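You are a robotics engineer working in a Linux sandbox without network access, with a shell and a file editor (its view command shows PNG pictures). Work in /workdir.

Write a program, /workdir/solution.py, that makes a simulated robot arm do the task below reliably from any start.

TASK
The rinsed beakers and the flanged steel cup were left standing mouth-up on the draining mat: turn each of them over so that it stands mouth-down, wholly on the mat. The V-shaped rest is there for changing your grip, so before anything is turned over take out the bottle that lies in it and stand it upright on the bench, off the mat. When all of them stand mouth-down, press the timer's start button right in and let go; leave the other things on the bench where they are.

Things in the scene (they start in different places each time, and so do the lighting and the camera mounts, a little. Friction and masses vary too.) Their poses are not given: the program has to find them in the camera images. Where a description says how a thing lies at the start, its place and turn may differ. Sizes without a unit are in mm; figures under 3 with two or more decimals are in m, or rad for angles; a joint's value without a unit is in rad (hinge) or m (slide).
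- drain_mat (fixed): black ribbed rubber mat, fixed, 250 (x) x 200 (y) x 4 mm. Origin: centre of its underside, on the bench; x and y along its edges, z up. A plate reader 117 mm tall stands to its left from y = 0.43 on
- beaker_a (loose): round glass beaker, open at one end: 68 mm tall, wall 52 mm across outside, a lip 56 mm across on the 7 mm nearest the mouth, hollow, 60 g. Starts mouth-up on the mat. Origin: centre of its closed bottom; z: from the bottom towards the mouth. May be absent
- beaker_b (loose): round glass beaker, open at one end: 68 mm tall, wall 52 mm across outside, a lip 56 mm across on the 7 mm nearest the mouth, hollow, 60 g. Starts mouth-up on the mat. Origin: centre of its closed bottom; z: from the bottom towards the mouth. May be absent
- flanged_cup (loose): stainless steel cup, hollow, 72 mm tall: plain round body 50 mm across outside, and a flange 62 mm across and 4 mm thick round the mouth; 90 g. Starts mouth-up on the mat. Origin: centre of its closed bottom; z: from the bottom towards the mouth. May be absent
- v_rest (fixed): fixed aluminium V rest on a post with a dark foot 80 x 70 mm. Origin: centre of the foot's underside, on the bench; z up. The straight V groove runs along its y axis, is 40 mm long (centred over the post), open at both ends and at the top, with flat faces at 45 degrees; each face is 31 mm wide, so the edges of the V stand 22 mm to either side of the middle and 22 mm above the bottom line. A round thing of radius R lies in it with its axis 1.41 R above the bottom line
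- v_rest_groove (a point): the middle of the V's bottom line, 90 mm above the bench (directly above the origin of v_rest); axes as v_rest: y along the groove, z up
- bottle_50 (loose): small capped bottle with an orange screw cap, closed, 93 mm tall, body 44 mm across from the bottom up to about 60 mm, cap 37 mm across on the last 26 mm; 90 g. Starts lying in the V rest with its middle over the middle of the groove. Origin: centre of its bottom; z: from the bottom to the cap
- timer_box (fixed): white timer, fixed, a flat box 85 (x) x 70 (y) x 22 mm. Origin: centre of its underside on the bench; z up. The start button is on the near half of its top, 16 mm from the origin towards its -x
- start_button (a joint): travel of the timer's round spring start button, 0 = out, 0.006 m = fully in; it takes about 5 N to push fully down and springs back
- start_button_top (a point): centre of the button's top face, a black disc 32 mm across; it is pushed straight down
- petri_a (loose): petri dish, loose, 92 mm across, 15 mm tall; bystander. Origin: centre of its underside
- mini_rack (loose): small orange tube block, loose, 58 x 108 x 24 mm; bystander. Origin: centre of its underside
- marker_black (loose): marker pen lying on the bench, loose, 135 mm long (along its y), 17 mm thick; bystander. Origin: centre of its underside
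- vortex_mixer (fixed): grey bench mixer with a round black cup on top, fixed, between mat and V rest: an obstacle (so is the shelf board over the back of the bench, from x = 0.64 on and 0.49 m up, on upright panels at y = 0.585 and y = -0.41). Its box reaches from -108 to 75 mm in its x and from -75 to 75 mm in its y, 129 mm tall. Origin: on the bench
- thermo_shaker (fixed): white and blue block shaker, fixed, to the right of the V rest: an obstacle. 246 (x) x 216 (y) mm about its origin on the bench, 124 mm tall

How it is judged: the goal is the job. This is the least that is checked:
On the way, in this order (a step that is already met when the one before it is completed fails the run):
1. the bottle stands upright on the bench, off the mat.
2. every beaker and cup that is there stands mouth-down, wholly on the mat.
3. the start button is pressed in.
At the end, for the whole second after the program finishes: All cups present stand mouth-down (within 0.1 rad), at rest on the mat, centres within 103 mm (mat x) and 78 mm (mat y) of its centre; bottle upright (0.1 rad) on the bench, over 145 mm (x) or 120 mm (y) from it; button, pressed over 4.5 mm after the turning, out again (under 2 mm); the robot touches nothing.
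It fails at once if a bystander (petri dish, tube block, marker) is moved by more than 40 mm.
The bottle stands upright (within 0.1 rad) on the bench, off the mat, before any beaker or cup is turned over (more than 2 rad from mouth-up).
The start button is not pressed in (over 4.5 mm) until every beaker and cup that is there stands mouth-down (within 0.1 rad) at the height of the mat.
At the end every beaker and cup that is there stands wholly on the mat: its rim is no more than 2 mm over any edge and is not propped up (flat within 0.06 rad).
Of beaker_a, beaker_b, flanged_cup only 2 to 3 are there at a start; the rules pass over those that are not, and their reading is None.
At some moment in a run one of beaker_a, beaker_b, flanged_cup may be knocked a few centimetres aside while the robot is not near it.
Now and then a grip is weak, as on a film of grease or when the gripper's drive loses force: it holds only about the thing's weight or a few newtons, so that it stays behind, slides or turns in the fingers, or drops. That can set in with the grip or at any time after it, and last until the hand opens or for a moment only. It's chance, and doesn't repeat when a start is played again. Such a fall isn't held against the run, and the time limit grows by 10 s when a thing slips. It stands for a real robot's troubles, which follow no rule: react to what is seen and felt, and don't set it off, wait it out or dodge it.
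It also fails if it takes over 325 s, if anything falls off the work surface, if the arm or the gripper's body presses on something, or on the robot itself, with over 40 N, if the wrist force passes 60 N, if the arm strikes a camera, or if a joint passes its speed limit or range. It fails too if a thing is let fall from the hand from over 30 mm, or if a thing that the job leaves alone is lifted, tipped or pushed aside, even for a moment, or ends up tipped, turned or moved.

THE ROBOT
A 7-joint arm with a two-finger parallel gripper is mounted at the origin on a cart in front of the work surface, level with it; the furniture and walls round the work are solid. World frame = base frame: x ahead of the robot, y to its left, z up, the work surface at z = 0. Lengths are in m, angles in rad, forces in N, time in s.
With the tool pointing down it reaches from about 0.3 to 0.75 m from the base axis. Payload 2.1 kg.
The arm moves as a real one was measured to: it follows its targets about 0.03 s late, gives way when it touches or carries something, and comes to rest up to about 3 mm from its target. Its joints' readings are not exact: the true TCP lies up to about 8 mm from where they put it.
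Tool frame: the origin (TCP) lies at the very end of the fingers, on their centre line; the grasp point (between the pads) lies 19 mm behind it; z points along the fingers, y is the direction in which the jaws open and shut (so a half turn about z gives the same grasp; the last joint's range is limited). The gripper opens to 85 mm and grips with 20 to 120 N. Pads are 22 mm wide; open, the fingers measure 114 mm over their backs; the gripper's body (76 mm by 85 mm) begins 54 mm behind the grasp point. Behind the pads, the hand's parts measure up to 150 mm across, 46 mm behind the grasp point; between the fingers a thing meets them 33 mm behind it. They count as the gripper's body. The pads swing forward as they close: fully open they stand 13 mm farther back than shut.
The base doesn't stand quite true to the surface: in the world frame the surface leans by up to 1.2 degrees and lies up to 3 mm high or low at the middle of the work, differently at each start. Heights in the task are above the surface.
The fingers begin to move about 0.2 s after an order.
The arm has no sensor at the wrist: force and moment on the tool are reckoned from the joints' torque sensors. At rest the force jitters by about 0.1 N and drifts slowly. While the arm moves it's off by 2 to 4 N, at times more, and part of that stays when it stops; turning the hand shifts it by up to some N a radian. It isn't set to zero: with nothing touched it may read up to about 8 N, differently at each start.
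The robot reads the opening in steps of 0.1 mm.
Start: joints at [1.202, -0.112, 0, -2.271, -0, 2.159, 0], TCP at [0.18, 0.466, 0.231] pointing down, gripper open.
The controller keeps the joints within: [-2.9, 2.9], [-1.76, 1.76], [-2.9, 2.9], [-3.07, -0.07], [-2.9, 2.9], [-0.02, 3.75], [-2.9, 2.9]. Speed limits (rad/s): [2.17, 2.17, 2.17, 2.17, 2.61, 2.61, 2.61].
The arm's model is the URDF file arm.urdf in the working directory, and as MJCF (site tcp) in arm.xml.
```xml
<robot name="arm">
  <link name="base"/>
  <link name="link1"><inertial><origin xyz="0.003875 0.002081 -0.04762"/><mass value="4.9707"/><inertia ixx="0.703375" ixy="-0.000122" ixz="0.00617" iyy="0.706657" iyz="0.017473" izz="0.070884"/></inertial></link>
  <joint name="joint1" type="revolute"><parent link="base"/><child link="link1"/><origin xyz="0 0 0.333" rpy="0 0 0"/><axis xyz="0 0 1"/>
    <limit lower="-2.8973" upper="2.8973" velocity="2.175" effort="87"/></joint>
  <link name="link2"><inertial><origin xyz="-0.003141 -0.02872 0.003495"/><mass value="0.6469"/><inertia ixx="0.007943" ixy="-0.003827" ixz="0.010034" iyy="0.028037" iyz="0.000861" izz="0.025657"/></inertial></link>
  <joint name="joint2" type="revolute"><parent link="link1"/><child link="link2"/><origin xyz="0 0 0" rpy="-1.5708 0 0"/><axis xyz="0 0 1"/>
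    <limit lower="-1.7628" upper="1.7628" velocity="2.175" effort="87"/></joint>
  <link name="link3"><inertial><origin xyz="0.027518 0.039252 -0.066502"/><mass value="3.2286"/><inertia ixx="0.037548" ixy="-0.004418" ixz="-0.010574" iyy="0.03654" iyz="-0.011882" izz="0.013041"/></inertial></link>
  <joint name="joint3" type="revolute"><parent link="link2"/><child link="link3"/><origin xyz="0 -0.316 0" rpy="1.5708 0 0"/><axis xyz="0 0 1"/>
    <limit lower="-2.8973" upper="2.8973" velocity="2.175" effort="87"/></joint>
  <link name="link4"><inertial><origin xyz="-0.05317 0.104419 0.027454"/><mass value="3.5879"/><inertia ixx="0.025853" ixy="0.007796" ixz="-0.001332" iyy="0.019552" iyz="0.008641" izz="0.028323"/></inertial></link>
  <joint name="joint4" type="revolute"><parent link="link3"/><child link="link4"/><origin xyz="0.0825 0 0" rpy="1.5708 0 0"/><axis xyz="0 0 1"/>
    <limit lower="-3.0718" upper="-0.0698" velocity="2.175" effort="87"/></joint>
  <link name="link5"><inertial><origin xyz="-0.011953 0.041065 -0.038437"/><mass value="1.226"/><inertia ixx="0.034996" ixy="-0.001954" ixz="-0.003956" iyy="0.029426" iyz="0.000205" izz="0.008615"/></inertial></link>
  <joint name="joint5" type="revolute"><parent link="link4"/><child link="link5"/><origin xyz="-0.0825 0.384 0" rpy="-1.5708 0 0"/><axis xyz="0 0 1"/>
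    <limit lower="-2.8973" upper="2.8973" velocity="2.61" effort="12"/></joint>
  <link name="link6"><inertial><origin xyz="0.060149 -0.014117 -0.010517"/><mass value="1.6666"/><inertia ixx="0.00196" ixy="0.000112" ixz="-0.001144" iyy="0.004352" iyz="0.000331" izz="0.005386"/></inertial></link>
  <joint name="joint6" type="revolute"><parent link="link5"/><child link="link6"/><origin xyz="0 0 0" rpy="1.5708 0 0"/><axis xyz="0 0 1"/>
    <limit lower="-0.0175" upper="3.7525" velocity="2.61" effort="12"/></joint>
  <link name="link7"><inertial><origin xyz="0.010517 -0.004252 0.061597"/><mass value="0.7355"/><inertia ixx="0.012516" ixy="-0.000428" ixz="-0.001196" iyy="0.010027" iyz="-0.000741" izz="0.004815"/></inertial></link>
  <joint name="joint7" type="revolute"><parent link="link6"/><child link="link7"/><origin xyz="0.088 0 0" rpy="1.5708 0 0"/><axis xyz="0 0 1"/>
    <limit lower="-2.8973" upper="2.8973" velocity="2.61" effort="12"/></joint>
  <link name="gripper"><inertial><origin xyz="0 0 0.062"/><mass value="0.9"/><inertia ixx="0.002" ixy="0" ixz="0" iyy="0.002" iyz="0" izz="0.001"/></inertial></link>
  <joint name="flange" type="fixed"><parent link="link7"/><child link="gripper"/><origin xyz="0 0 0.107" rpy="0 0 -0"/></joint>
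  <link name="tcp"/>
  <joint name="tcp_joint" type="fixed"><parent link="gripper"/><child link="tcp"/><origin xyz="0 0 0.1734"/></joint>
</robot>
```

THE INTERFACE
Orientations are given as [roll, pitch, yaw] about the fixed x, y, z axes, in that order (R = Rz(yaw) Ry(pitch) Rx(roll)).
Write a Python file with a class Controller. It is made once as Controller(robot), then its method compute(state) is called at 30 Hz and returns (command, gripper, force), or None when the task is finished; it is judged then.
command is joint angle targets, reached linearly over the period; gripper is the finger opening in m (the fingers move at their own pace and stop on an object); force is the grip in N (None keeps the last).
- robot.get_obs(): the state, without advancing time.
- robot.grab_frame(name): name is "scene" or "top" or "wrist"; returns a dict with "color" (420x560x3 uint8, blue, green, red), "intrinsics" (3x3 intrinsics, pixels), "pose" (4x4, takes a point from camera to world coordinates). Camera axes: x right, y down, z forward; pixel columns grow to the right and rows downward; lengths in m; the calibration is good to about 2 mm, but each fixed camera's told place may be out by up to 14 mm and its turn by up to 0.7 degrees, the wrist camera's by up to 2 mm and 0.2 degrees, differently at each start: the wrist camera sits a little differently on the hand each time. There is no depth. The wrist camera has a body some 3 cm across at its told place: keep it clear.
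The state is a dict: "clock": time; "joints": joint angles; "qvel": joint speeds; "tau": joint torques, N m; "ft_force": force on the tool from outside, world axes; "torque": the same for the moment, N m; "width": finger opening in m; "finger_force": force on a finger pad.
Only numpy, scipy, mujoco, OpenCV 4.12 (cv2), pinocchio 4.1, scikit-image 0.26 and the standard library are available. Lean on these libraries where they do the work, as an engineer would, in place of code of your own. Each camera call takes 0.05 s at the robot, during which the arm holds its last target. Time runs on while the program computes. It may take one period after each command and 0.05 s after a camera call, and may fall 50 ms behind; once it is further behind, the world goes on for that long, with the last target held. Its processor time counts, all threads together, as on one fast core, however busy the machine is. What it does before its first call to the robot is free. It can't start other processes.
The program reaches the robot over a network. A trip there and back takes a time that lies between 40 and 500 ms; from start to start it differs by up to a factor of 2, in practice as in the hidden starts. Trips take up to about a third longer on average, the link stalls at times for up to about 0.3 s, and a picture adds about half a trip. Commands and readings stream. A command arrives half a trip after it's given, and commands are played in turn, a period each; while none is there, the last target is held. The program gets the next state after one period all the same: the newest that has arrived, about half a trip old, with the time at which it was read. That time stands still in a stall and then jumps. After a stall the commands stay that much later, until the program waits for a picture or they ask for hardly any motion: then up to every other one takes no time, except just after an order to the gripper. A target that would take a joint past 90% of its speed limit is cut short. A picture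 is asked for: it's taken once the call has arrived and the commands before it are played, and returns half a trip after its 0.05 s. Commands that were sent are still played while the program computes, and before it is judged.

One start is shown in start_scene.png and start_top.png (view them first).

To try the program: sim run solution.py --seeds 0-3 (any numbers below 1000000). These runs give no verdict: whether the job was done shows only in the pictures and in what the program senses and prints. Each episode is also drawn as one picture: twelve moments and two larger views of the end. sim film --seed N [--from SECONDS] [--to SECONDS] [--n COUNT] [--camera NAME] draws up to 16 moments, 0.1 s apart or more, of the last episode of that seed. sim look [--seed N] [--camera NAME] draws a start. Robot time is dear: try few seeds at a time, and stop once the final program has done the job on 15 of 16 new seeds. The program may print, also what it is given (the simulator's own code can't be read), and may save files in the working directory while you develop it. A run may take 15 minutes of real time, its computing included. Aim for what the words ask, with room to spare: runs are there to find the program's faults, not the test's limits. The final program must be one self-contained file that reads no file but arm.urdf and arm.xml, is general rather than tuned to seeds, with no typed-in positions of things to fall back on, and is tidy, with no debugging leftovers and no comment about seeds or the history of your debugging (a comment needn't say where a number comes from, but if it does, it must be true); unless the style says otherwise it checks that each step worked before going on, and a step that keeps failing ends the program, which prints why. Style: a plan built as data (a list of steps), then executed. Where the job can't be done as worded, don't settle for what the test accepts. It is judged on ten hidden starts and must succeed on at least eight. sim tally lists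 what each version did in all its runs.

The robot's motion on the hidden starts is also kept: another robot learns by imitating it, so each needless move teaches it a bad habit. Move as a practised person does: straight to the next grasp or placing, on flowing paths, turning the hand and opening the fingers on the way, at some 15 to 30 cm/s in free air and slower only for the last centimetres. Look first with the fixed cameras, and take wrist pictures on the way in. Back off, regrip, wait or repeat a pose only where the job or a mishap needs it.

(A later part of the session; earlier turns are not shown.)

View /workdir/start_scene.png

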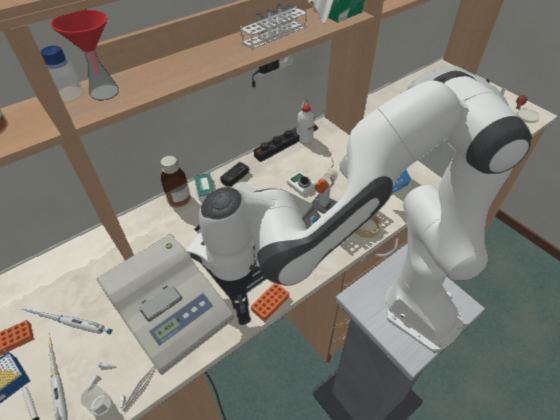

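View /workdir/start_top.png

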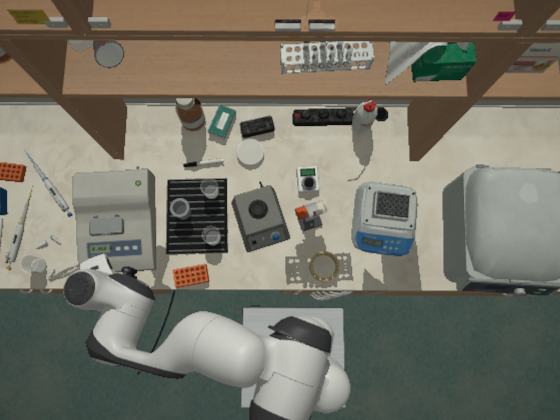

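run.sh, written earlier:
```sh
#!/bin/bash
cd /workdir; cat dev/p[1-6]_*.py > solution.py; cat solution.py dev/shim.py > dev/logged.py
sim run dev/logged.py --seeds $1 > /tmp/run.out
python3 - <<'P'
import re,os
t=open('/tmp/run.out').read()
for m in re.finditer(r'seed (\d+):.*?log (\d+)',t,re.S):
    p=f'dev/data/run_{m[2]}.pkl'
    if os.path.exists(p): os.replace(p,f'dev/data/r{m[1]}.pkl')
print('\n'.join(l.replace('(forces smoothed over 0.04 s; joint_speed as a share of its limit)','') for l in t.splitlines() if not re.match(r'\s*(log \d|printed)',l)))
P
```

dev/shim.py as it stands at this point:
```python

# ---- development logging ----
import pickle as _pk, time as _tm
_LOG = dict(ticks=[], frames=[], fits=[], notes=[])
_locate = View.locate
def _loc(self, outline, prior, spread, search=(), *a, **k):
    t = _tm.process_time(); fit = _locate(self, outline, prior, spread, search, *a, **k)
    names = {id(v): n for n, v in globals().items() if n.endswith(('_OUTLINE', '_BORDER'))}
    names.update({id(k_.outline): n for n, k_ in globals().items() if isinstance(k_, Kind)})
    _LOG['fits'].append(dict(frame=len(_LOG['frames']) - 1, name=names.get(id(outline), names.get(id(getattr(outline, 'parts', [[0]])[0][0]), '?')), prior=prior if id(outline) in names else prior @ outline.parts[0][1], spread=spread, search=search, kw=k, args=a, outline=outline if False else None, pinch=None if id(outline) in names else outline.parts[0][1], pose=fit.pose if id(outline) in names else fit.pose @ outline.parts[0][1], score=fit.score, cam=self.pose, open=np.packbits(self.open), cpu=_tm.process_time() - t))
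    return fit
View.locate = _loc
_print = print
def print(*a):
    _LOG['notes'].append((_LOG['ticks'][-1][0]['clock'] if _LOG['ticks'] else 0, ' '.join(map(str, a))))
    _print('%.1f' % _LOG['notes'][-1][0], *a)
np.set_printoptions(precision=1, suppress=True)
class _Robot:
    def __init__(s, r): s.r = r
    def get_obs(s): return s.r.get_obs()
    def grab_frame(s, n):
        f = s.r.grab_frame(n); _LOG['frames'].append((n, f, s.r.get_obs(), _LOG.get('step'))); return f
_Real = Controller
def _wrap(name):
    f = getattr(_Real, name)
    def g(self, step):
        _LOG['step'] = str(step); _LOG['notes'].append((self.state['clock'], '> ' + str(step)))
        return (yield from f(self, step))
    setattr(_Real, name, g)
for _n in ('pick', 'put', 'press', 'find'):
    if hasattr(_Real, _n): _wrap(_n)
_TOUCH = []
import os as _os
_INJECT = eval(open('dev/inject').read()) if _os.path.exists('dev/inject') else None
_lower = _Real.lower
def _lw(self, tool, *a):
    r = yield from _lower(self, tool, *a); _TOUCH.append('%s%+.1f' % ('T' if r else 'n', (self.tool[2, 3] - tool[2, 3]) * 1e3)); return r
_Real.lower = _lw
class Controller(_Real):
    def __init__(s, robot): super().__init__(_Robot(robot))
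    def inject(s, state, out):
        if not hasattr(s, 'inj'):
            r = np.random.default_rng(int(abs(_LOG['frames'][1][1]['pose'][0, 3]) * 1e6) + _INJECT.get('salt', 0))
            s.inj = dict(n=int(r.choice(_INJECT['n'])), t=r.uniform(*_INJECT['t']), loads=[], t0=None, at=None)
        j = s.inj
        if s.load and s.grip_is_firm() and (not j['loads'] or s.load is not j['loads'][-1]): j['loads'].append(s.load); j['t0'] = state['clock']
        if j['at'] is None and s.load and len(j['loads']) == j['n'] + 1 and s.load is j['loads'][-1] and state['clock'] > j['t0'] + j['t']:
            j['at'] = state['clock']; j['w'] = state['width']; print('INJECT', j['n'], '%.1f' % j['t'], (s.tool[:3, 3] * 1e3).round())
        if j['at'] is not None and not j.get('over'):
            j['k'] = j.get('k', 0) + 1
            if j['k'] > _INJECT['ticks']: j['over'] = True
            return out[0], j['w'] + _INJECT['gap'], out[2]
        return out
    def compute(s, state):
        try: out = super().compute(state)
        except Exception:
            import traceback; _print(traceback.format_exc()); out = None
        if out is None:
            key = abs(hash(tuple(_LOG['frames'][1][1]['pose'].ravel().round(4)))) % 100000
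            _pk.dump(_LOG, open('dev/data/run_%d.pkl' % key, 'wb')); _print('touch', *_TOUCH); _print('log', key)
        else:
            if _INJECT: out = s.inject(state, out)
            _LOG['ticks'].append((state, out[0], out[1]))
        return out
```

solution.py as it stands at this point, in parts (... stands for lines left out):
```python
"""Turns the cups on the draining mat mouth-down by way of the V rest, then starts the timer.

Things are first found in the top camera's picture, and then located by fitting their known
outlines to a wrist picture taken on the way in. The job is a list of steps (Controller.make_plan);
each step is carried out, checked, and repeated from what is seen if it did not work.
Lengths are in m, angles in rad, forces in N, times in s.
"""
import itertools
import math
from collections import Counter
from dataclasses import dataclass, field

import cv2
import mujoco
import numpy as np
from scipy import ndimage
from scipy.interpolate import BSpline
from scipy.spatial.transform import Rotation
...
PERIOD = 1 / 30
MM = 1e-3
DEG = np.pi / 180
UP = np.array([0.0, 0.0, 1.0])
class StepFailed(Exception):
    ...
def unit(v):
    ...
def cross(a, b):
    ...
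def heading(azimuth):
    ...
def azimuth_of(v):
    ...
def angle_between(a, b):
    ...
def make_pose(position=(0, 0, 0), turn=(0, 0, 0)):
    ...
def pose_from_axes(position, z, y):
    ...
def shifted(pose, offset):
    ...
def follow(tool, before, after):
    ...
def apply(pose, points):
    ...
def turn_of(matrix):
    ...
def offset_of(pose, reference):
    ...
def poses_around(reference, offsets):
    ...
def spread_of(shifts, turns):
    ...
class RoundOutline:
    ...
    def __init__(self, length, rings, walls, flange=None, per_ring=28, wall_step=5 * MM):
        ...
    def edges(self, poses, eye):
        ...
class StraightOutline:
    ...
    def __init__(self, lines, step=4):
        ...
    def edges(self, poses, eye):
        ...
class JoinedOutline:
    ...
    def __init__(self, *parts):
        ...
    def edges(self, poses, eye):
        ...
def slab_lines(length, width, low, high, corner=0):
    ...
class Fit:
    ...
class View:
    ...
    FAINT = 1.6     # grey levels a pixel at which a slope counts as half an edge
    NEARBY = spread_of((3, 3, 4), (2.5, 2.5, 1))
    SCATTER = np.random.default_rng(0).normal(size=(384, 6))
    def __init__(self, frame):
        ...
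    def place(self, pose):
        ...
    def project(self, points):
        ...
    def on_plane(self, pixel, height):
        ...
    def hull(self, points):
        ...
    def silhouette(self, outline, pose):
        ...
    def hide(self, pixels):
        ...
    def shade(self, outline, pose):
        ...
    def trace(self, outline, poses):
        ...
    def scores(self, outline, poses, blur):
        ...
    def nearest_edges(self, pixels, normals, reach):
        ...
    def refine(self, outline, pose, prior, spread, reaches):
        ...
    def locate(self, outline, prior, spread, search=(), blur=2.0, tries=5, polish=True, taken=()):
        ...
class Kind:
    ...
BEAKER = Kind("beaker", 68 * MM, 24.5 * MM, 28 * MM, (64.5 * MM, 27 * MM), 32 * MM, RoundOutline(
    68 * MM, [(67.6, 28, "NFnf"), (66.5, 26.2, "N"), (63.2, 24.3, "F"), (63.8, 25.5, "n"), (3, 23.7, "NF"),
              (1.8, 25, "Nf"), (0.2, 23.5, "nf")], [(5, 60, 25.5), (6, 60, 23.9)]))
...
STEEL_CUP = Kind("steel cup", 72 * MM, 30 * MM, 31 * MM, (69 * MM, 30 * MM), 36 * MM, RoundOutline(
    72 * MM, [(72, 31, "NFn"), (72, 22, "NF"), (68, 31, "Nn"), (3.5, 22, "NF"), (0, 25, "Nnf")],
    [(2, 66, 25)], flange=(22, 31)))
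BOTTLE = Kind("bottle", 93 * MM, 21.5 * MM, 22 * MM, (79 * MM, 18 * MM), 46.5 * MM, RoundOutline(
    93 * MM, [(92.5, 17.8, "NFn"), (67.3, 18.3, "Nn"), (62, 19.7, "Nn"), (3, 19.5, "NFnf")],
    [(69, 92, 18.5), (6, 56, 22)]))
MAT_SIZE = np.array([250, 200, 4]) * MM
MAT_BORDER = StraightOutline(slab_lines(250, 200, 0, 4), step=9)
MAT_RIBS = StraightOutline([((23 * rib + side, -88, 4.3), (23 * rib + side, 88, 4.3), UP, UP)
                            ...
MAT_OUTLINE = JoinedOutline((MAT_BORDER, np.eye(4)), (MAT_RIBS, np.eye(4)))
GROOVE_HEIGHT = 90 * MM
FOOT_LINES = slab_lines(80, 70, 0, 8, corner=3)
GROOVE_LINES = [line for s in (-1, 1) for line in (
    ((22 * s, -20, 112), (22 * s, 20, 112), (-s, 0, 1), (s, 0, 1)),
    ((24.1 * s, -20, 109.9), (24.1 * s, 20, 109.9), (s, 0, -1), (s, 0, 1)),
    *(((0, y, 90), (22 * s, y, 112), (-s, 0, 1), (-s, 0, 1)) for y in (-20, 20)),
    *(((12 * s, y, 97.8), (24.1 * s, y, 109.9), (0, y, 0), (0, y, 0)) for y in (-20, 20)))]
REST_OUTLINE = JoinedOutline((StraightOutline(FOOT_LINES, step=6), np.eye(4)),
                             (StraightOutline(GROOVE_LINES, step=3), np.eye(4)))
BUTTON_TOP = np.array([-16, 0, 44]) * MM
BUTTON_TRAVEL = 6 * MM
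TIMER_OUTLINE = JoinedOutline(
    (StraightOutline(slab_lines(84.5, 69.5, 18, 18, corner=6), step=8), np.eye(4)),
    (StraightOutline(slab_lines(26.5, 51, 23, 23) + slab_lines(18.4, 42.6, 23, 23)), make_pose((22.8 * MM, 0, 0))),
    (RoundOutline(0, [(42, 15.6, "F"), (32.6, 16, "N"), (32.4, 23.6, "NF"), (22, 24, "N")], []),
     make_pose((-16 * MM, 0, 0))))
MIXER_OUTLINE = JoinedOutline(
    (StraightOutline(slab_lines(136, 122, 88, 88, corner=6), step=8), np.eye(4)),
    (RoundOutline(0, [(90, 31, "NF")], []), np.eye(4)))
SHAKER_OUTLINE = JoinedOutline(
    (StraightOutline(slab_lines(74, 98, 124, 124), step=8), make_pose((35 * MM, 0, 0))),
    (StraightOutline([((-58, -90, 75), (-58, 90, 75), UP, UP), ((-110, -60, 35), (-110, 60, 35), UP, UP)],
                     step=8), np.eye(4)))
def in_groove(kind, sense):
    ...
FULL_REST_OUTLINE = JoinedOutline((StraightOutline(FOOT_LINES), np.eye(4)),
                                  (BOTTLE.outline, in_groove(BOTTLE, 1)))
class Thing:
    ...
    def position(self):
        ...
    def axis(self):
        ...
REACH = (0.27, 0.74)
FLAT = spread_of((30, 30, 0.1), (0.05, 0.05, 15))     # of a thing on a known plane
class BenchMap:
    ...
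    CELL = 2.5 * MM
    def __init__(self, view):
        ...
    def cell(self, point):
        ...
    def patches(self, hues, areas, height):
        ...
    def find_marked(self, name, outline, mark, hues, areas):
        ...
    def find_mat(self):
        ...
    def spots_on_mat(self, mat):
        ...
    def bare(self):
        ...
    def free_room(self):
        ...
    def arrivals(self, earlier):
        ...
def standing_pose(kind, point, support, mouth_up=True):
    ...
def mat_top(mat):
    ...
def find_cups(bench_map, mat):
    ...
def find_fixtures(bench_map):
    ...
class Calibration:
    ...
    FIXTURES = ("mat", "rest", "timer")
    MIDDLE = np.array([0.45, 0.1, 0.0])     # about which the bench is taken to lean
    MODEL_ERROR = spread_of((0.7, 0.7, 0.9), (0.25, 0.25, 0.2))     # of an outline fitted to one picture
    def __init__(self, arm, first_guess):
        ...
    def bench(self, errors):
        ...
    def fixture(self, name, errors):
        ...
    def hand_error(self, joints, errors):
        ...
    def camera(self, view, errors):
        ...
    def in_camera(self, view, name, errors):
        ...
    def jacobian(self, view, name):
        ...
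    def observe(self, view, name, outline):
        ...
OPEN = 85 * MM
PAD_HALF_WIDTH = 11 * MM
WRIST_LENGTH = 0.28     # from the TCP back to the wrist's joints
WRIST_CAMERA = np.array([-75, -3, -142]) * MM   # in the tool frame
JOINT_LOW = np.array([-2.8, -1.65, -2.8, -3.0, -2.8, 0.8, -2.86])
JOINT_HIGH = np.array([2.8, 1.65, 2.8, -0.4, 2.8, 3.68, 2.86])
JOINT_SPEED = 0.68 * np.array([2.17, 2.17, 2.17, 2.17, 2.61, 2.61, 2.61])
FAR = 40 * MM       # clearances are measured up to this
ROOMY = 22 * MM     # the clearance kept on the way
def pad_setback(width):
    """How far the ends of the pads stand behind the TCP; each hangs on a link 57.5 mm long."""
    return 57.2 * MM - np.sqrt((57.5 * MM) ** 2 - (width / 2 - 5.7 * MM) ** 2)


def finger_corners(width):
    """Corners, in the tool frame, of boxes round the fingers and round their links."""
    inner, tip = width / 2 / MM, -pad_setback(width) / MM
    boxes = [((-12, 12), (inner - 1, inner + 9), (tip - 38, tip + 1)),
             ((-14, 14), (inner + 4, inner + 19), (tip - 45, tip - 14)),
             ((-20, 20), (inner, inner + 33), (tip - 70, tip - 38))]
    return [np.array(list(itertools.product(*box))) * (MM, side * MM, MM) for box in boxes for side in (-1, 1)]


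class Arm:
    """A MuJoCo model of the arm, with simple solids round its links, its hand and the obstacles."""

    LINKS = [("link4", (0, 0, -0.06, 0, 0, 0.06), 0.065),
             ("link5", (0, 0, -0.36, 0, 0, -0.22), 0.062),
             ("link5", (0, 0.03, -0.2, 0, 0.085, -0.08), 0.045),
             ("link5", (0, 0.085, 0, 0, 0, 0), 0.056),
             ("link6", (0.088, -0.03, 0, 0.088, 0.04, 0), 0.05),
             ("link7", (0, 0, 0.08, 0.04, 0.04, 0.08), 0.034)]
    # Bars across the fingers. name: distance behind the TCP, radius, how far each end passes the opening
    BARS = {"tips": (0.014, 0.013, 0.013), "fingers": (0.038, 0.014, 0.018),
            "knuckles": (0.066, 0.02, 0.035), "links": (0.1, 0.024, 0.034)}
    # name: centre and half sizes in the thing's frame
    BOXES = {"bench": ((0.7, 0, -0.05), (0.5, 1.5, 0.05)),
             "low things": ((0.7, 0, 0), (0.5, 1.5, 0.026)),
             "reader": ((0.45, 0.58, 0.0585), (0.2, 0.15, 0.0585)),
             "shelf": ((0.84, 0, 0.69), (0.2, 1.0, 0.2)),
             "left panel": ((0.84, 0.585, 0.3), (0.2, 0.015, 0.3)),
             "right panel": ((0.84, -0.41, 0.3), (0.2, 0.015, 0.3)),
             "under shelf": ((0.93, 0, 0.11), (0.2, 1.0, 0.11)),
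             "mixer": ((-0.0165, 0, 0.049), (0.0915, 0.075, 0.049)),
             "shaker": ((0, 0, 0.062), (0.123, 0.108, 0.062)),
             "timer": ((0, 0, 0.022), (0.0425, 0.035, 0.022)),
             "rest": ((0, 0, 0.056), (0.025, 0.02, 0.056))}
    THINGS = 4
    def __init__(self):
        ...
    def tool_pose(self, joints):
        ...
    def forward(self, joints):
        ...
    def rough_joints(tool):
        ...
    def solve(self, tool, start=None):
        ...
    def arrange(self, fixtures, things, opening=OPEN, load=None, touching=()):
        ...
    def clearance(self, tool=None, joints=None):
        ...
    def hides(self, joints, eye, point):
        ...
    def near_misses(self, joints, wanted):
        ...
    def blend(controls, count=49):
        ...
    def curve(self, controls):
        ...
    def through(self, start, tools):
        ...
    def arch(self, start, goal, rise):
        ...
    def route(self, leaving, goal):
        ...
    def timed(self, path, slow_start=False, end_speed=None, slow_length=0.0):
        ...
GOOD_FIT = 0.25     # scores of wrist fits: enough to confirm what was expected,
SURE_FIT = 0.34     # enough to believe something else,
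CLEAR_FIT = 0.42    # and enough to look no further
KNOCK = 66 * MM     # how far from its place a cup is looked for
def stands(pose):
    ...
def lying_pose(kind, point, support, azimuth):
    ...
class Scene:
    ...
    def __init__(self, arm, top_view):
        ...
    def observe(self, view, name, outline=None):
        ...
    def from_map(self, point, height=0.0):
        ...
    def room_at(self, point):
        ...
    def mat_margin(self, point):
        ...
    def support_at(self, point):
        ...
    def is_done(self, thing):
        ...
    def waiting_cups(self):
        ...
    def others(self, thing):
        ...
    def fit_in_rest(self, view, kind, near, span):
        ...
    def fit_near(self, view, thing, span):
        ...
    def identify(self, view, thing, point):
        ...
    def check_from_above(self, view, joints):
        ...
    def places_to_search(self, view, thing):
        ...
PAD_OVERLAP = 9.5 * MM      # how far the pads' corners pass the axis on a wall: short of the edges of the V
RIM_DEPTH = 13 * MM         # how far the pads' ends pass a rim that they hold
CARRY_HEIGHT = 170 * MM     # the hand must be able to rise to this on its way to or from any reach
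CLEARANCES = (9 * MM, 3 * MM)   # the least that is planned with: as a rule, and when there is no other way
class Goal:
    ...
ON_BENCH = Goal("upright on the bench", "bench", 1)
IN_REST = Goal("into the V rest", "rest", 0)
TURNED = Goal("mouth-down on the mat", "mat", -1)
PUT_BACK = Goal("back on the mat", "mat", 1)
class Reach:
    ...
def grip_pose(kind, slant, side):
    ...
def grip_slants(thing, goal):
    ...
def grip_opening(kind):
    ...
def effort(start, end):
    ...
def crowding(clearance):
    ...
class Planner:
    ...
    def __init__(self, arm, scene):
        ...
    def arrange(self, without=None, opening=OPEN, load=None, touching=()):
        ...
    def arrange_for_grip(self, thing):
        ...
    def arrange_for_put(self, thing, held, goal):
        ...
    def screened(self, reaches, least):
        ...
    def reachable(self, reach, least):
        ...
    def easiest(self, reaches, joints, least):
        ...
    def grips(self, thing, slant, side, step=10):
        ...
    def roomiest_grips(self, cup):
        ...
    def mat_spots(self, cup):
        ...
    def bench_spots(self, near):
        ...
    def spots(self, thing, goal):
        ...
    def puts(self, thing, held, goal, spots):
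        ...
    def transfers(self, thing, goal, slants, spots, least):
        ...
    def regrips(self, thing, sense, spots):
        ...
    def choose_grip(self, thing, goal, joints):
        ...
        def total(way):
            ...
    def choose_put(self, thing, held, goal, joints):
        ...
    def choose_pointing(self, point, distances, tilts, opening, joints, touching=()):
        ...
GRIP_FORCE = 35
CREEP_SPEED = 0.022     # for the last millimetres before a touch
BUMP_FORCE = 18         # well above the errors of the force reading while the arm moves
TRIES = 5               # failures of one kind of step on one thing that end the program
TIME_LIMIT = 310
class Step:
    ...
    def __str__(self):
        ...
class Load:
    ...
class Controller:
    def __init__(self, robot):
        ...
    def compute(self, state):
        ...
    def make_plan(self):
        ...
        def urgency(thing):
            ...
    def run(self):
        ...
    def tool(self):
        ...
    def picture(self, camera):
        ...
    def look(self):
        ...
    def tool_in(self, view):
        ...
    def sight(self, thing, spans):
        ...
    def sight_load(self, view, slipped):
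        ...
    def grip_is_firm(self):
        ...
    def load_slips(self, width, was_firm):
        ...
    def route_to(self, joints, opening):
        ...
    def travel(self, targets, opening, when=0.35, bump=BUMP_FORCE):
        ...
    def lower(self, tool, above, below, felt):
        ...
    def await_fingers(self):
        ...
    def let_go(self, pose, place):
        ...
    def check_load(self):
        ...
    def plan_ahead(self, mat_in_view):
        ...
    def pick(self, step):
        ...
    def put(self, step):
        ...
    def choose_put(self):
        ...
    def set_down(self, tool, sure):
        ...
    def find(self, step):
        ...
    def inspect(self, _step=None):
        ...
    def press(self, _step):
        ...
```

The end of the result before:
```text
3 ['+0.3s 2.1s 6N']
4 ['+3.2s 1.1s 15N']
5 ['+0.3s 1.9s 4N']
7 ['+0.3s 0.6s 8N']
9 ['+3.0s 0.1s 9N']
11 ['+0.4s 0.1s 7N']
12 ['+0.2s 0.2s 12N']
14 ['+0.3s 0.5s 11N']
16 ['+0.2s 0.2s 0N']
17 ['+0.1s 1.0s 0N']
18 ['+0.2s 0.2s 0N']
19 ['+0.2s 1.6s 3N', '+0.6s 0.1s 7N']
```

```bash
cd /workdir && python3 - <<'P'
p='dev/shim.py';s=open(p).read()
s=s.replace("        if j['at'] is not None and not j.get('over'):","        if _INJECT.get('weak'):\n            s.weak = j['at'] is not None and s.load is j['loads'][j['n']]\n            if j['at'] is not None and not s.weak and _INJECT.get('again'): j.update(n=j['n'] + _INJECT['again'], at=None, t=(j['t'] * 1.7 + .4) % 2.4)\n        elif j['at'] is not None and not j.get('over'):")
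s=s.replace("        try: out = super().compute(state)","        if getattr(s, 'weak', 0): state = dict(state, finger_force=state['finger_force'] * .3)\n        try: out = super().compute(state)")
s=s.replace("    def get_obs(s): return s.r.get_obs()","    def get_obs(s):\n        o = s.r.get_obs()\n        return dict(o, finger_force=o['finger_force'] * .3) if getattr(_LOG_C[0], 'weak', 0) else o")
s=s.replace("super().__init__(_Robot(robot))","super().__init__(_Robot(robot)); _LOG_C.append(s)").replace("_TOUCH = []","_TOUCH = []; _LOG_C = []")
open(p,'w').write(s)
P
echo "dict(n=[0,1],t=(0.3,2.4),weak=1,again=3)" > dev/inject; dev/run.sh 24,26; rm dev/inject
```

```text
seed 24: ran (68.08 s, 3.59 s of it while the program computed)
  peaks : {'wrist_N': 10.49, 'joint_speed': 0.67}
    14.8 INJECT 1 2.4 [499. -94. 168.]
    15.0 put beaker (into the V rest): the grip was felt to give
    33.2 A beaker is no longer where it stood.
    39.7 INJECT 4 2.1 [485. 202. 181.]
    40.0 put steel cup (mouth-down on the mat): the grip was felt to give
    66.5 Done: the bottle is upright, the cups are mouth-down on the mat and the button was pressed.
    touch T+2.1 T-1.0 T-0.9 T+1.6 T-0.9 T+0.5 T-2.6 T-4.7
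seed 26: ran (86.33 s, 3.94 s of it while the program computed)
  peaks : {'wrist_N': 11.04, 'joint_speed': 0.74}
    13.8 INJECT 1 0.8 [398. 252. 104.]
    14.0 put beaker (into the V rest): the grip was felt to give
    17.3 put beaker (into the V rest): it had to be put back on the mat instead
    38.0 INJECT 4 1.7 [512. 129. 261.]
    38.2 put steel cup (into the V rest): the grip was felt to give
    64.0 INJECT 7 0.9 [462.  -2. 200.]
    64.2 put beaker (mouth-down on the mat): the grip was felt to give
    67.5 put beaker (mouth-down on the mat): it had to be put into the V rest instead
    70.3 put beaker (mouth-down on the mat): the grip was felt to give
    72.0 put beaker (mouth-down on the mat): it had to be put into the V rest instead
    82.2 A beaker is no longer where it stood.
    84.7 Done: the bottle is upright, the cups are mouth-down on the mat and the button was pressed.
    touch T+4.0 T+1.6 T+0.5 T+0.6 T+1.0 T+0.5 T+0.0 T-0.8 n-3.0 T-0.8 T-4.2
seed 24 drawn, picture: /workdir/pics/film_57_24.png
seed 26 drawn, picture: /workdir/pics/film_57_26.png
2 run
```

```bash
cd /workdir && python3 - <<'P'
def sub(p,a,b):
    s=open(p).read();assert a in s,(p,a);open(p,'w').write(s.replace(a,b))
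sub('dev/p4_arm.py','How far the ends of the pads stand behind the TCP; each hangs on a link 57.5 mm long.','How far the ends of the pads stand behind the TCP: they swing back on an arc as they open.')
sub('dev/p4_arm.py',"    # name: centre and half sizes in the thing's frame\n","""    # name: centre and half sizes. The first seven are the furniture and the zones that the arm keeps out of,
    # in the bench's frame; each of the others is in the frame of a fixed thing that is found in the pictures.
""")
sub('dev/p1_base.py','''Things are first found in the top camera's picture, and then located by fitting their known
outlines to a wrist picture taken on the way in. The job is a list of steps (Controller.make_plan);
each step is carried out, checked, and repeated from what is seen if it did not work.
''','''A cup is taken by its rim with the hand tilted, laid in the V, taken again by its wall from the
other end, and stood mouth-down. Things are first found in the top camera's picture, and then
located by fitting their known outlines to a wrist picture taken on the way in.
The job is a list of steps (Controller.make_plan). Each step is carried out and checked; after a
slip, a knock or a failed step the list is made anew from what is then seen.
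''')
P
cat dev/p[1-6]_*.py > solution.py; sed -n '/^class Scene/,/^# Choosing/p' solution.py; sed -n '/^# The job/,/def plan_ahead/p' solution.py
```

```text
class Scene:
    """What is believed of the fixed and the loose things, kept up to date from pictures."""

    def __init__(self, arm, top_view):
        self.arm = arm
        self.bench_map = BenchMap(top_view)
        self.room = self.bench_map.free_room()
        self.as_mapped = find_fixtures(self.bench_map)
        self.fixtures = dict(self.as_mapped, bench=np.eye(4))
        self.cups = find_cups(self.bench_map, self.fixtures["mat"])
        if not 2 <= len(self.cups) <= 3:
            raise StepFailed(f"{len(self.cups)} cups are seen on the mat, not 2 or 3")
        self.bottle = Thing(BOTTLE, self.fixtures["rest"] @ in_groove(BOTTLE, 1), "rest")
        self.things = [self.bottle, *self.cups]
        self.calibration = Calibration(arm, self.as_mapped)
        self.observe(top_view, "mat", MAT_BORDER)
        self.observe(top_view, "rest")
        self.observe(top_view, "timer")

    # -- fixed things ---------------------------------------------------------------------------

    def observe(self, view, name, outline=None):
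        """Learns from a fixture in the picture; the loose things move along with what they rest on."""
        calibration, before = self.calibration, self.fixtures
        rest = FULL_REST_OUTLINE if self.bottle.as_found else REST_OUTLINE
        outline = outline or {"mat": MAT_OUTLINE, "rest": rest, "timer": TIMER_OUTLINE}[name]
        if not calibration.observe(view, name, outline):
            return False
        self.fixtures = {fixed: calibration.fixture(fixed, calibration.errors) for fixed in calibration.FIXTURES}
        self.fixtures["bench"] = calibration.bench(calibration.errors)
        for fixed in ("mixer", "shaker"):
            mapped = self.as_mapped[fixed]
            self.fixtures[fixed] = make_pose(self.from_map(mapped[:3, 3]), UP * azimuth_of(mapped[:3, 0]))
        for thing in self.things:
            if thing.place in before:
                thing.pose = self.fixtures[thing.place] @ np.linalg.inv(before[thing.place]) @ thing.pose
        return True

    def from_map(self, point, height=0.0):
        """The point at that height above the bench which the top camera sees where its map has `point`."""
        view, bench = self.bench_map.view, self.fixtures["bench"]
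        camera = self.calibration.camera(view, self.calibration.errors)
        eye, ray = camera[:3, 3], apply(camera @ np.linalg.inv(view.told_pose), point) - camera[:3, 3]
        return eye + ray * (height + (bench[:3, 3] - eye) @ bench[:3, 2]) / (ray @ bench[:3, 2])

    def room_at(self, point):
        """The distance from the point to anything that was not bare bench at the start."""
        return self.room[self.bench_map.cell(2 * point - self.from_map(point))]

    def mat_margin(self, point):
        """How far the point lies inside the mat's edges."""
        return np.min(MAT_SIZE[:2] / 2 - np.abs(apply(np.linalg.inv(self.fixtures["mat"]), point)[:2]))

    def support_at(self, point):
        """The place, and the pose of the surface, on which a thing over the point would come to rest."""
        for name, half_size, height in (("mixer", (0.07, 0.062), 0.09), ("shaker", (0.1, 0.1), 0.095)):
            if np.all(np.abs(apply(np.linalg.inv(self.fixtures[name]), point)[:2]) < half_size):
                return "bench", shifted(self.fixtures["bench"], height * UP)
        if self.mat_margin(point) > 0:
            return "mat", mat_top(self.fixtures["mat"])
        return "bench", self.fixtures["bench"]

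    # -- loose things ---------------------------------------------------------------------------

    def is_done(self, thing):
        if thing.kind is BOTTLE:
            return (thing.place == "bench" and thing.axis[2] > np.cos(6 * DEG) and thing.position[2] < 75 * MM
                    and self.mat_margin(thing.position) < -28 * MM)
        return (thing.place == "mat" and thing.axis[2] < -np.cos(6 * DEG)
                and self.mat_margin(thing.position) > thing.kind.rim_radius + 1 * MM)

    def waiting_cups(self):
        return [cup for cup in self.cups if cup.place in ("mat", "bench") and cup.axis[2] > 0 and stands(cup.pose)]

    def others(self, thing):
        """The positions of the other things that rest somewhere."""
        return [other.position for other in self.things if other is not thing and other.place not in ("hand", "lost")]

    def fit_in_rest(self, view, kind, near, span):
        """The fit of a thing that lies in the V the same way round as the pose `near`, within span of it."""
        rest = self.fixtures["rest"]
        prior = rest @ in_groove(kind, np.sign(near[:3, 2] @ rest[:3, 1]))
        prior = shifted(prior, prior[:3, 2] * ((near[:3, 3] - prior[:3, 3]) @ prior[:3, 2]))
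        return view.locate(kind.outline, prior, spread_of((1.5, 2.5, 8), (1, 1.5, 1)),
                           [(0, 3 * MM, 3 * MM), (1, 6 * MM, 1.5 * MM), (2, span, 1.5 * MM)])

    def fit_near(self, view, thing, span):
        """The fit of a thing that rests as it is believed to, within span of where it is believed to be."""
        kind = thing.kind
        if thing.place == "rest":
            return self.fit_in_rest(view, kind, thing.pose, span)
        wide = span > 20 * MM
        step, blur = (3 * MM, 3.0) if wide else (1.5 * MM, 2.0)
        if stands(thing.pose):
            prior = standing_pose(kind, thing.position, self.support_at(thing.position)[1], thing.axis[2] > 0)
            if thing.has_fallen:
                prior = thing.pose
            height = 2.5 if thing.place == "mat" else 6
            lean = 3 if thing.has_fallen or abs(self.mat_margin(thing.position)) < kind.radius else 1
            return view.locate(kind.outline, prior, spread_of((30, 30, height), (lean, lean, 1)),
                               [(0, span, step), (1, span, step)], blur, taken=self.others(thing) if wide else ())
        prior, span = pose_from_axes(thing.position, thing.axis, cross(UP, thing.axis)), min(span, 24 * MM)
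        return view.locate(kind.outline, prior, spread_of((3, 20, 20), (10, 3, 1)),
                           [(1, span, step), (2, span, step), (3, 10 * DEG, 5 * DEG)], blur)

    def identify(self, view, thing, point):
        """Looks for the thing near the point in every way that it can rest. Returns the best fit and its place."""
        kind, rest, span = thing.kind, self.fixtures["rest"], 33 * MM
        if math.dist(point, apply(rest, 120 * MM * UP)) < 50 * MM:
            fits = [self.fit_in_rest(view, kind, rest @ in_groove(kind, sense), 25 * MM) for sense in (1, -1)]
            return max(fits, key=lambda fit: fit.score), "rest"
        support = self.support_at(point)[1]
        # From above, the timer and the foot of the V rest have much the outline of a lying cup.
        taken = self.others(thing) + [self.fixtures[name][:3, 3] + 15 * MM * UP for name in ("rest", "timer")]
        fits = [view.locate(kind.outline, standing_pose(kind, point, support, up), spread_of((40, 40, 6), (12, 12, 1)),
                            [(0, span, 3 * MM), (1, span, 3 * MM), (3, 14 * DEG, 7 * DEG), (4, 14 * DEG, 7 * DEG)],
                            blur=3.0, tries=10, taken=taken) for up in (True, False)]
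        lying = view.locate(kind.outline, lying_pose(kind, point, support, 0), spread_of((4, 40, 40), (500, 500, 500)),
                            [(1, span, 3 * MM), (2, span, 3 * MM), (3, 180 * DEG, 8 * DEG)],
                            blur=3.0, tries=14, taken=taken)
        for sense in (1, -1):       # a glass's ends look much alike, so both ways round get a close look
            prior = lying_pose(kind, lying.pose[:3, 3], support, azimuth_of(sense * lying.pose[:3, 2]))
            fits.append(view.locate(kind.outline, prior, spread_of((4, 10, 10), (6, 5, 1)),
                                    [(1, 3 * MM, 1.5 * MM), (2, 9 * MM, 1.5 * MM), (3, 4 * DEG, 4 * DEG)]))
        fits = [fit for fit in fits if math.dist(fit.pose[:2, 3], point[:2]) < 1.25 * span
                and all(math.dist(fit.pose[:3, 3], other) > 40 * MM for other in taken)]
        # The mat's ribs can look like a lying cup too, but a cup is lighter than the mat.
        dark = 1.3 * view.shade(MAT_BORDER, self.fixtures["mat"]) if self.mat_margin(point) > 0 else 0
        fits = [fit for fit in fits if view.shade(kind.outline, fit.pose) > dark]
        fit = max(fits, key=lambda fit: fit.score, default=Fit(thing.pose))
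        return fit, self.support_at(fit.pose[:3, 3])[0]

    def check_from_above(self, view, joints):
        """Follows cups that have been knocked aside, as far as the arm does not hide them. Returns
        whether there was one."""
        shown = [cup for cup in self.cups
                 if cup.place == "mat" and stands(cup.pose) and not self.arm.hides(joints, view.eye, cup.position)]
        if not shown:
            return False
        spots = [self.from_map(spot, 38 * MM) for spot in BenchMap(view).spots_on_mat(self.as_mapped["mat"])]
        view.place(self.calibration.camera(view, self.calibration.errors))
        knocked = False
        for cup in shown:
            if all(math.dist(spot, cup.position) > 9 * MM for spot in spots):
                prior = standing_pose(cup.kind, cup.position, mat_top(self.fixtures["mat"]), cup.axis[2] > 0)
                here = view.refine(cup.kind.outline, prior, prior, FLAT, (1.5, 1.5))
                fit = view.locate(cup.kind.outline, prior, FLAT, [(0, KNOCK, 2.5 * MM), (1, KNOCK, 2.5 * MM)],
                                  blur=0.6, polish=False, taken=self.others(cup))
                if here.score > max(0.24, fit.score - 0.05):
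                    continue
                print(f"A {cup.kind.name} is no longer where it stood.")
                knocked = True
                if fit.score > 0.3:
                    cup.pose = fit.pose
                else:
                    cup.place = "lost"
        return knocked

    def places_to_search(self, view, thing):
        """Points at which a top picture, taken with the arm as at the start, shows something that is not
        accounted for, and the V if it is free; those nearest to where the thing was lost come first."""
        rest = self.fixtures["rest"]
        view.place(self.calibration.camera(view, self.calibration.errors))
        known = [(other.kind.outline, other.pose) for other in self.things if other.place != "lost"]
        for outline, pose in [(REST_OUTLINE, rest), *known]:
            view.hide(view.silhouette(outline, pose))
        view.place(view.told_pose)
        bench_map = BenchMap(view)
        points = [self.from_map(spot, 32 * MM) for spot in bench_map.spots_on_mat(self.as_mapped["mat"])]
        for arrival in bench_map.arrivals(self.bench_map):
            high, low = (self.from_map(arrival, height) for height in (120 * MM, 32 * MM))
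            if self.mat_margin(low) < 10 * MM:
                points.append(high if self.support_at(high)[1][2, 3] > 50 * MM else low)
        if all(other.place != "rest" for other in self.things):
            points.append(apply(rest, 120 * MM * UP))
        return sorted(points, key=lambda point: math.dist(point[:2], thing.position[:2]))


# ---------------------------------------------------------------------------------------------
# Choosing grips and places
# The job
# ---------------------------------------------------------------------------------------------

GRIP_FORCE = 35
CREEP_SPEED = 0.022     # for the last millimetres before a touch
BUMP_FORCE = 18         # well above the errors of the force reading while the arm moves
TRIES = 5               # failures of one kind of step on one thing that end the program
TIME_LIMIT = 310


@dataclass
class Step:
    action: str         # the Controller's method: "pick", "put", "find", "press" or "inspect"
    thing: Thing = None
    goal: Goal = None
    reach: Reach = None     # chosen ahead, while the fingers move at the end of the step before

    def __str__(self):
        return " ".join(filter(None, (self.action, self.thing and self.thing.kind.name,
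                                      self.goal and f"({self.goal.name})")))


@dataclass
class Load:
    """What is in the fingers."""
    thing: Thing
    held: np.ndarray    # its pose in the tool frame
    goal: Goal
    origin: tuple       # the pose and place that it was taken from
    slips: int = 0
    insecure: bool = False  # the grip is weak, or it has slipped more than once


class Controller:
    def __init__(self, robot):
        self.robot = robot
        self.arm = Arm()
        self.scene = self.planner = self.state = self.load = None
        self.camera_to_tool = None  # the tool's pose in the wrist camera's frame, as told
        self.start_joints = None
        self.target = None          # the joints last commanded
        self.opening = OPEN         # the opening last commanded
        self.way_out = []           # shifts of the tool by which the next move must begin
        self.pressed = False
        self.plan = []
        self.job = self.run()

    def compute(self, state):
        self.state = state
        self.target = next(self.job, None)
        return None if self.target is None else (self.target, self.opening, GRIP_FORCE)

    # -- the plan -------------------------------------------------------------------------------

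    def make_plan(self):
        """The steps that are left, given where everything is believed to be."""
        scene = self.scene
        first = [Step("put", self.load.thing, self.load.goal)] if self.load else []
        lost = [thing for thing in scene.things if thing.place == "lost"]
        if lost:
            return [*first, Step("find", lost[0])]
        waiting = scene.waiting_cups()

        def urgency(thing):
            """What is in the hand, then what is in the V, then the bottle, then the cups with most room."""
            tightness = 0
            if thing in waiting:
                tightness = min((grip.cost for grip in self.planner.roomiest_grips(thing)), default=9)
            return thing.place != "hand", thing.place != "rest", thing.kind is not BOTTLE, thing in waiting, tightness

        moves = []
        for thing in sorted(scene.things, key=urgency):
            last = ON_BENCH if thing.kind is BOTTLE else TURNED
            if thing.place == "hand":
                onward = {IN_REST: [last], PUT_BACK: [IN_REST, last]}
                moves += [(thing, goal) for goal in onward.get(self.load.goal, ())]
            elif not scene.is_done(thing):
                goals = [IN_REST, last] if stands(thing.pose) and thing.axis[2] * last.upward < 0 else [last]
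                if thing.hemmed_in and goals == [last]:
                    goals.insert(0, IN_REST)
                elif thing.hemmed_in and thing.kind is not BOTTLE:
                    goals.insert(0, PUT_BACK)
                moves += [(thing, goal) for goal in goals]
        return (first + [Step(action, *move) for move in moves for action in ("pick", "put")]
                + [Step("press")] * (not self.pressed) + [Step("inspect")])

    def run(self):
        """Carries out the plan. When a step fails, the plan is made anew from what is then known."""
        self.start_joints = self.target = np.array(self.state["joints"], float)
        failures = Counter()
        try:
            self.camera_to_tool = np.linalg.inv(self.robot.grab_frame("wrist")["pose"]) @ self.tool
            self.scene = Scene(self.arm, View(self.robot.grab_frame("top")))
            self.planner = Planner(self.arm, self.scene)
            self.plan = self.make_plan()
            while self.plan:
                step = self.plan.pop(0)
                if self.state["clock"] > TIME_LIMIT:
                    raise StepFailed(f"the time is up before {step}")
                try:
                    yield from getattr(self, step.action)(step)
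                except StepFailed as failure:
                    failures[step.action, step.thing] += 1
                    if failures[step.action, step.thing] == TRIES:
                        raise StepFailed(f"{step} has failed {TRIES} times, the last time because {failure}")
                    print(f"{step}: {failure}")
                    self.plan = self.make_plan()
            print("Done: the bottle is upright, the cups are mouth-down on the mat and the button was pressed.")
        except StepFailed as failure:
            print(f"Stopped: {failure}")

    # -- sensing --------------------------------------------------------------------------------

    @property
    def tool(self):
        return self.arm.tool_pose(self.state["joints"])

    def picture(self, camera):
        view = View(self.robot.grab_frame(camera))
        self.state = self.robot.get_obs()
        return view

    def look(self):
        """A wrist picture with the fingers left out."""
        view, calibration = self.picture("wrist"), self.scene.calibration
        view.joints = np.array(self.state["joints"], float)
        view.place(calibration.camera(view, calibration.errors))
        for corners in finger_corners(self.state["width"]):
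            view.hide(view.hull(apply(self.tool_in(view), corners)))
        return view

    def tool_in(self, view):
        """The tool's pose when the wrist picture was taken."""
        calibration = self.scene.calibration
        return calibration.hand_error(view.joints, calibration.errors) @ view.told_pose @ self.camera_to_tool

    def sight(self, thing, spans):
        """Locates a resting thing, and what it rests on, in a wrist picture. It is looked for within
        each of the spans in turn until it is clearly seen."""
        scene, view = self.scene, self.look()
        if thing.place != "bench":
            scene.observe(view, thing.place)
        fit = Fit(thing.pose)
        for span in spans:
            if fit.score < CLEAR_FIT:
                fit = max(fit, scene.fit_near(view, thing, span), key=lambda fit: fit.score)
        rivals = []
        if fit.score < CLEAR_FIT and thing.as_found and thing.kind is not BOTTLE:
            rivals.append(Thing(BEAKER if thing.kind is STEEL_CUP else STEEL_CUP, thing.pose, thing.place))
        if thing.has_fallen:
            rivals.append(Thing(thing.kind, thing.pose @ make_pose(turn=(np.pi, 0, 0)), thing.place))
        for rival in rivals:
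            rival_fit = scene.fit_near(view, rival, 12 * MM)
            if rival_fit.score > max(SURE_FIT, fit.score + 0.04):
                thing.kind, thing.pose = rival.kind, rival_fit.pose
                raise StepFailed("it had been taken for another kind of cup, or for one the other way round")
        if fit.score > SURE_FIT or (fit.score > GOOD_FIT and math.dist(fit.pose[:3, 3], thing.position) < 10 * MM):
            thing.pose = fit.pose
            return
        fit, place = scene.identify(view, thing, thing.position)
        thing.pose, thing.place = (fit.pose, place) if fit.score > CLEAR_FIT else (thing.pose, "lost")
        thing.has_fallen = True
        raise StepFailed("it is not resting where and how it was expected to")

    def sight_load(self, view, slipped):
        """Measures how the load sits in the fingers. Returns whether it could be made out."""
        load, tool = self.load, self.tool_in(view)
        # The search turns the thing about the point at which it is pinched.
        pose, kind = tool @ load.held, load.thing.kind
        along = (apply(tool, -UP * 12 * MM) - pose[:3, 3]) @ pose[:3, 2]
        pinch = pose_from_axes(pose[:3, 3] + along * pose[:3, 2], pose[:3, 2], tool[:3, 1])
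        to_middle = make_pose(-UP * along)
        outline = JoinedOutline((kind.outline, to_middle))
        fit = view.locate(outline, pinch, spread_of((3, 1.5, 4), (2, 2.5, 1)), blur=2.5,
                          search=[(0, 4 * MM, 2 * MM), (2, 8 * MM, 2 * MM), (4, 4 * DEG, 2 * DEG)])
        if slipped or fit.score < CLEAR_FIT:
            wide = view.locate(outline, pinch, spread_of((10, 2, 10), (5, 60, 30)), tries=10, blur=4.0,
                               search=[(0, 12 * MM, 3 * MM), (2, 16 * MM, 4 * MM), (4, 95 * DEG, 5 * DEG)])
            if wide.score > fit.score + (0.05 if slipped else 0.1):
                fit = wide
        if fit.score < GOOD_FIT:
            return False
        load.thing.pose = fit.pose @ to_middle
        load.held = np.linalg.inv(tool) @ load.thing.pose
        view.hide(view.silhouette(outline, fit.pose))
        return True

    def grip_is_firm(self):
        return self.state["finger_force"] > 0.6 * GRIP_FORCE

    def load_slips(self, width, was_firm):
        """Whether the grip has given since the fingers were that wide. One that was weak already
        counts only if the load moves in it."""
        change = abs(self.state["width"] - width)
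        return (change > 0.6 * MM or not self.grip_is_firm()) if was_firm else change > 2.5 * MM

    # -- moving ---------------------------------------------------------------------------------

    def route_to(self, joints, opening):
        """Joint targets from here to a hover pose, for fingers that are at most that far open."""
        load = self.load and (self.load.thing.kind, self.load.held)
        self.planner.arrange(opening=max(opening, self.opening), load=load)
        tool = self.arm.tool_pose(self.target)
        leaving = [self.target]
        for offset in self.way_out:     # straight up will do where the arm cannot draw back
            options = (self.arm.solve(shifted(tool, way), leaving[-1]) for way in (offset, offset * UP))
            leaving += itertools.islice((joints for joints in options if joints is not None), 1)
        return self.arm.timed(self.arm.route(leaving, joints), slow_start=bool(self.way_out))

    def travel(self, targets, opening, when=0.35, bump=BUMP_FORCE):
        """Follows the targets and orders the opening when that share of them is done. Stops early if the
        load slips, and returns whether it got to the end. Backs off and fails if the hand bumps."""
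        at_rest, grip = np.array(self.state["ft_force"]), (self.state["width"], self.grip_is_firm())
        for i, target in enumerate(targets):
            if i == int(when * len(targets)):
                self.opening = opening
            if i == min(15, len(targets) - 1):
                self.way_out = []
            yield target
            if np.linalg.norm(self.state["ft_force"] - at_rest) > bump:
                yield from self.arm.timed(targets[max(0, i - 16):i + 1][::-1]) if i else ()
                raise StepFailed("the hand has met something on its way")
            if self.load and self.load_slips(*grip):
                for ahead in (0.85, 1.5, 2.0, 2.3, 2.45, 2.5):
                    yield np.array([np.interp(i + ahead, range(len(targets)), joint) for joint in targets.T])
                return False
        yield self.target
        return True

    def lower(self, tool, above, below, felt):
        """Goes down to the tool pose, slowly from `above` it to at most `below` it, until
        felt(the upward forces so far) or a bump. Returns whether it ended on a touch."""
        start = max(above, min(above + 18 * MM, self.arm.tool_pose(self.target)[2, 3] - tool[2, 3]))
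        controls = self.arm.through(self.target, [shifted(tool, height * UP) for height in (start, above, -below)])
        targets = self.arm.timed(self.arm.curve(controls), end_speed=CREEP_SPEED, slow_length=above + below)
        at_rest, forces = self.state["ft_force"][2], []
        for target in [*targets, *[targets[-1]] * 4]:
            yield target
            forces.append(self.state["ft_force"][2] - at_rest)
            if forces[-1] > 0.7 * BUMP_FORCE or (self.tool[2, 3] < tool[2, 3] + above + 3 * MM and felt(forces)):
                # The targets have run ahead of the news of the touch: take most of that back.
                eased = self.arm.tool_pose(self.target)
                eased[2, 3] = max(eased[2, 3], self.tool[2, 3] - 1.5 * MM)
                yield from np.linspace(*self.arm.through(self.target, [eased]), 4)[1:]
                return True
        return False

    def await_fingers(self):
        """Waits until the fingers have reached their opening or have stopped on something."""
        start, widths = self.state["clock"], {}
        while self.state["clock"] < start + 1.6:
            width = widths[self.state["clock"]] = self.state["width"]
            # Fingers that do not press may simply not have started yet.
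            count = 3 if width > self.opening and self.grip_is_firm() else 15
            still = len(widths) >= count and np.ptp(list(widths.values())[-count:]) < 0.4 * MM
            if still or abs(width - self.opening) < 2 * MM:
                return
            yield self.target

    def let_go(self, pose, place):
        """Orders the fingers open, notes where the load is left, and how the hand is to get clear of it."""
        thing, forward = self.load.thing, self.arm.tool_pose(self.target)[:3, 2]
        thing.pose, thing.place, self.load = pose, place, None
        self.opening = grip_opening(thing.kind)
        self.way_out = [12 * MM * UP - 16 * MM * forward, 34 * MM * UP - 36 * MM * forward]
        yield self.target

    def check_load(self):
        """Fails if the fingers have closed on nothing."""
        if self.state["width"] < 22 * MM:
            pose, place = self.load.origin
            here = self.tool @ self.load.held
            left_behind = math.dist(here[:3, 3], pose[:3, 3]) < 70 * MM
            yield from self.let_go(*((pose, place) if left_behind else (here, "lost")))
            self.way_out = [15 * MM * UP]
            raise StepFailed("it has stayed behind" if left_behind else "it has dropped from the fingers")

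    # -- the steps ------------------------------------------------------------------------------

    def plan_ahead(self, mat_in_view):
```

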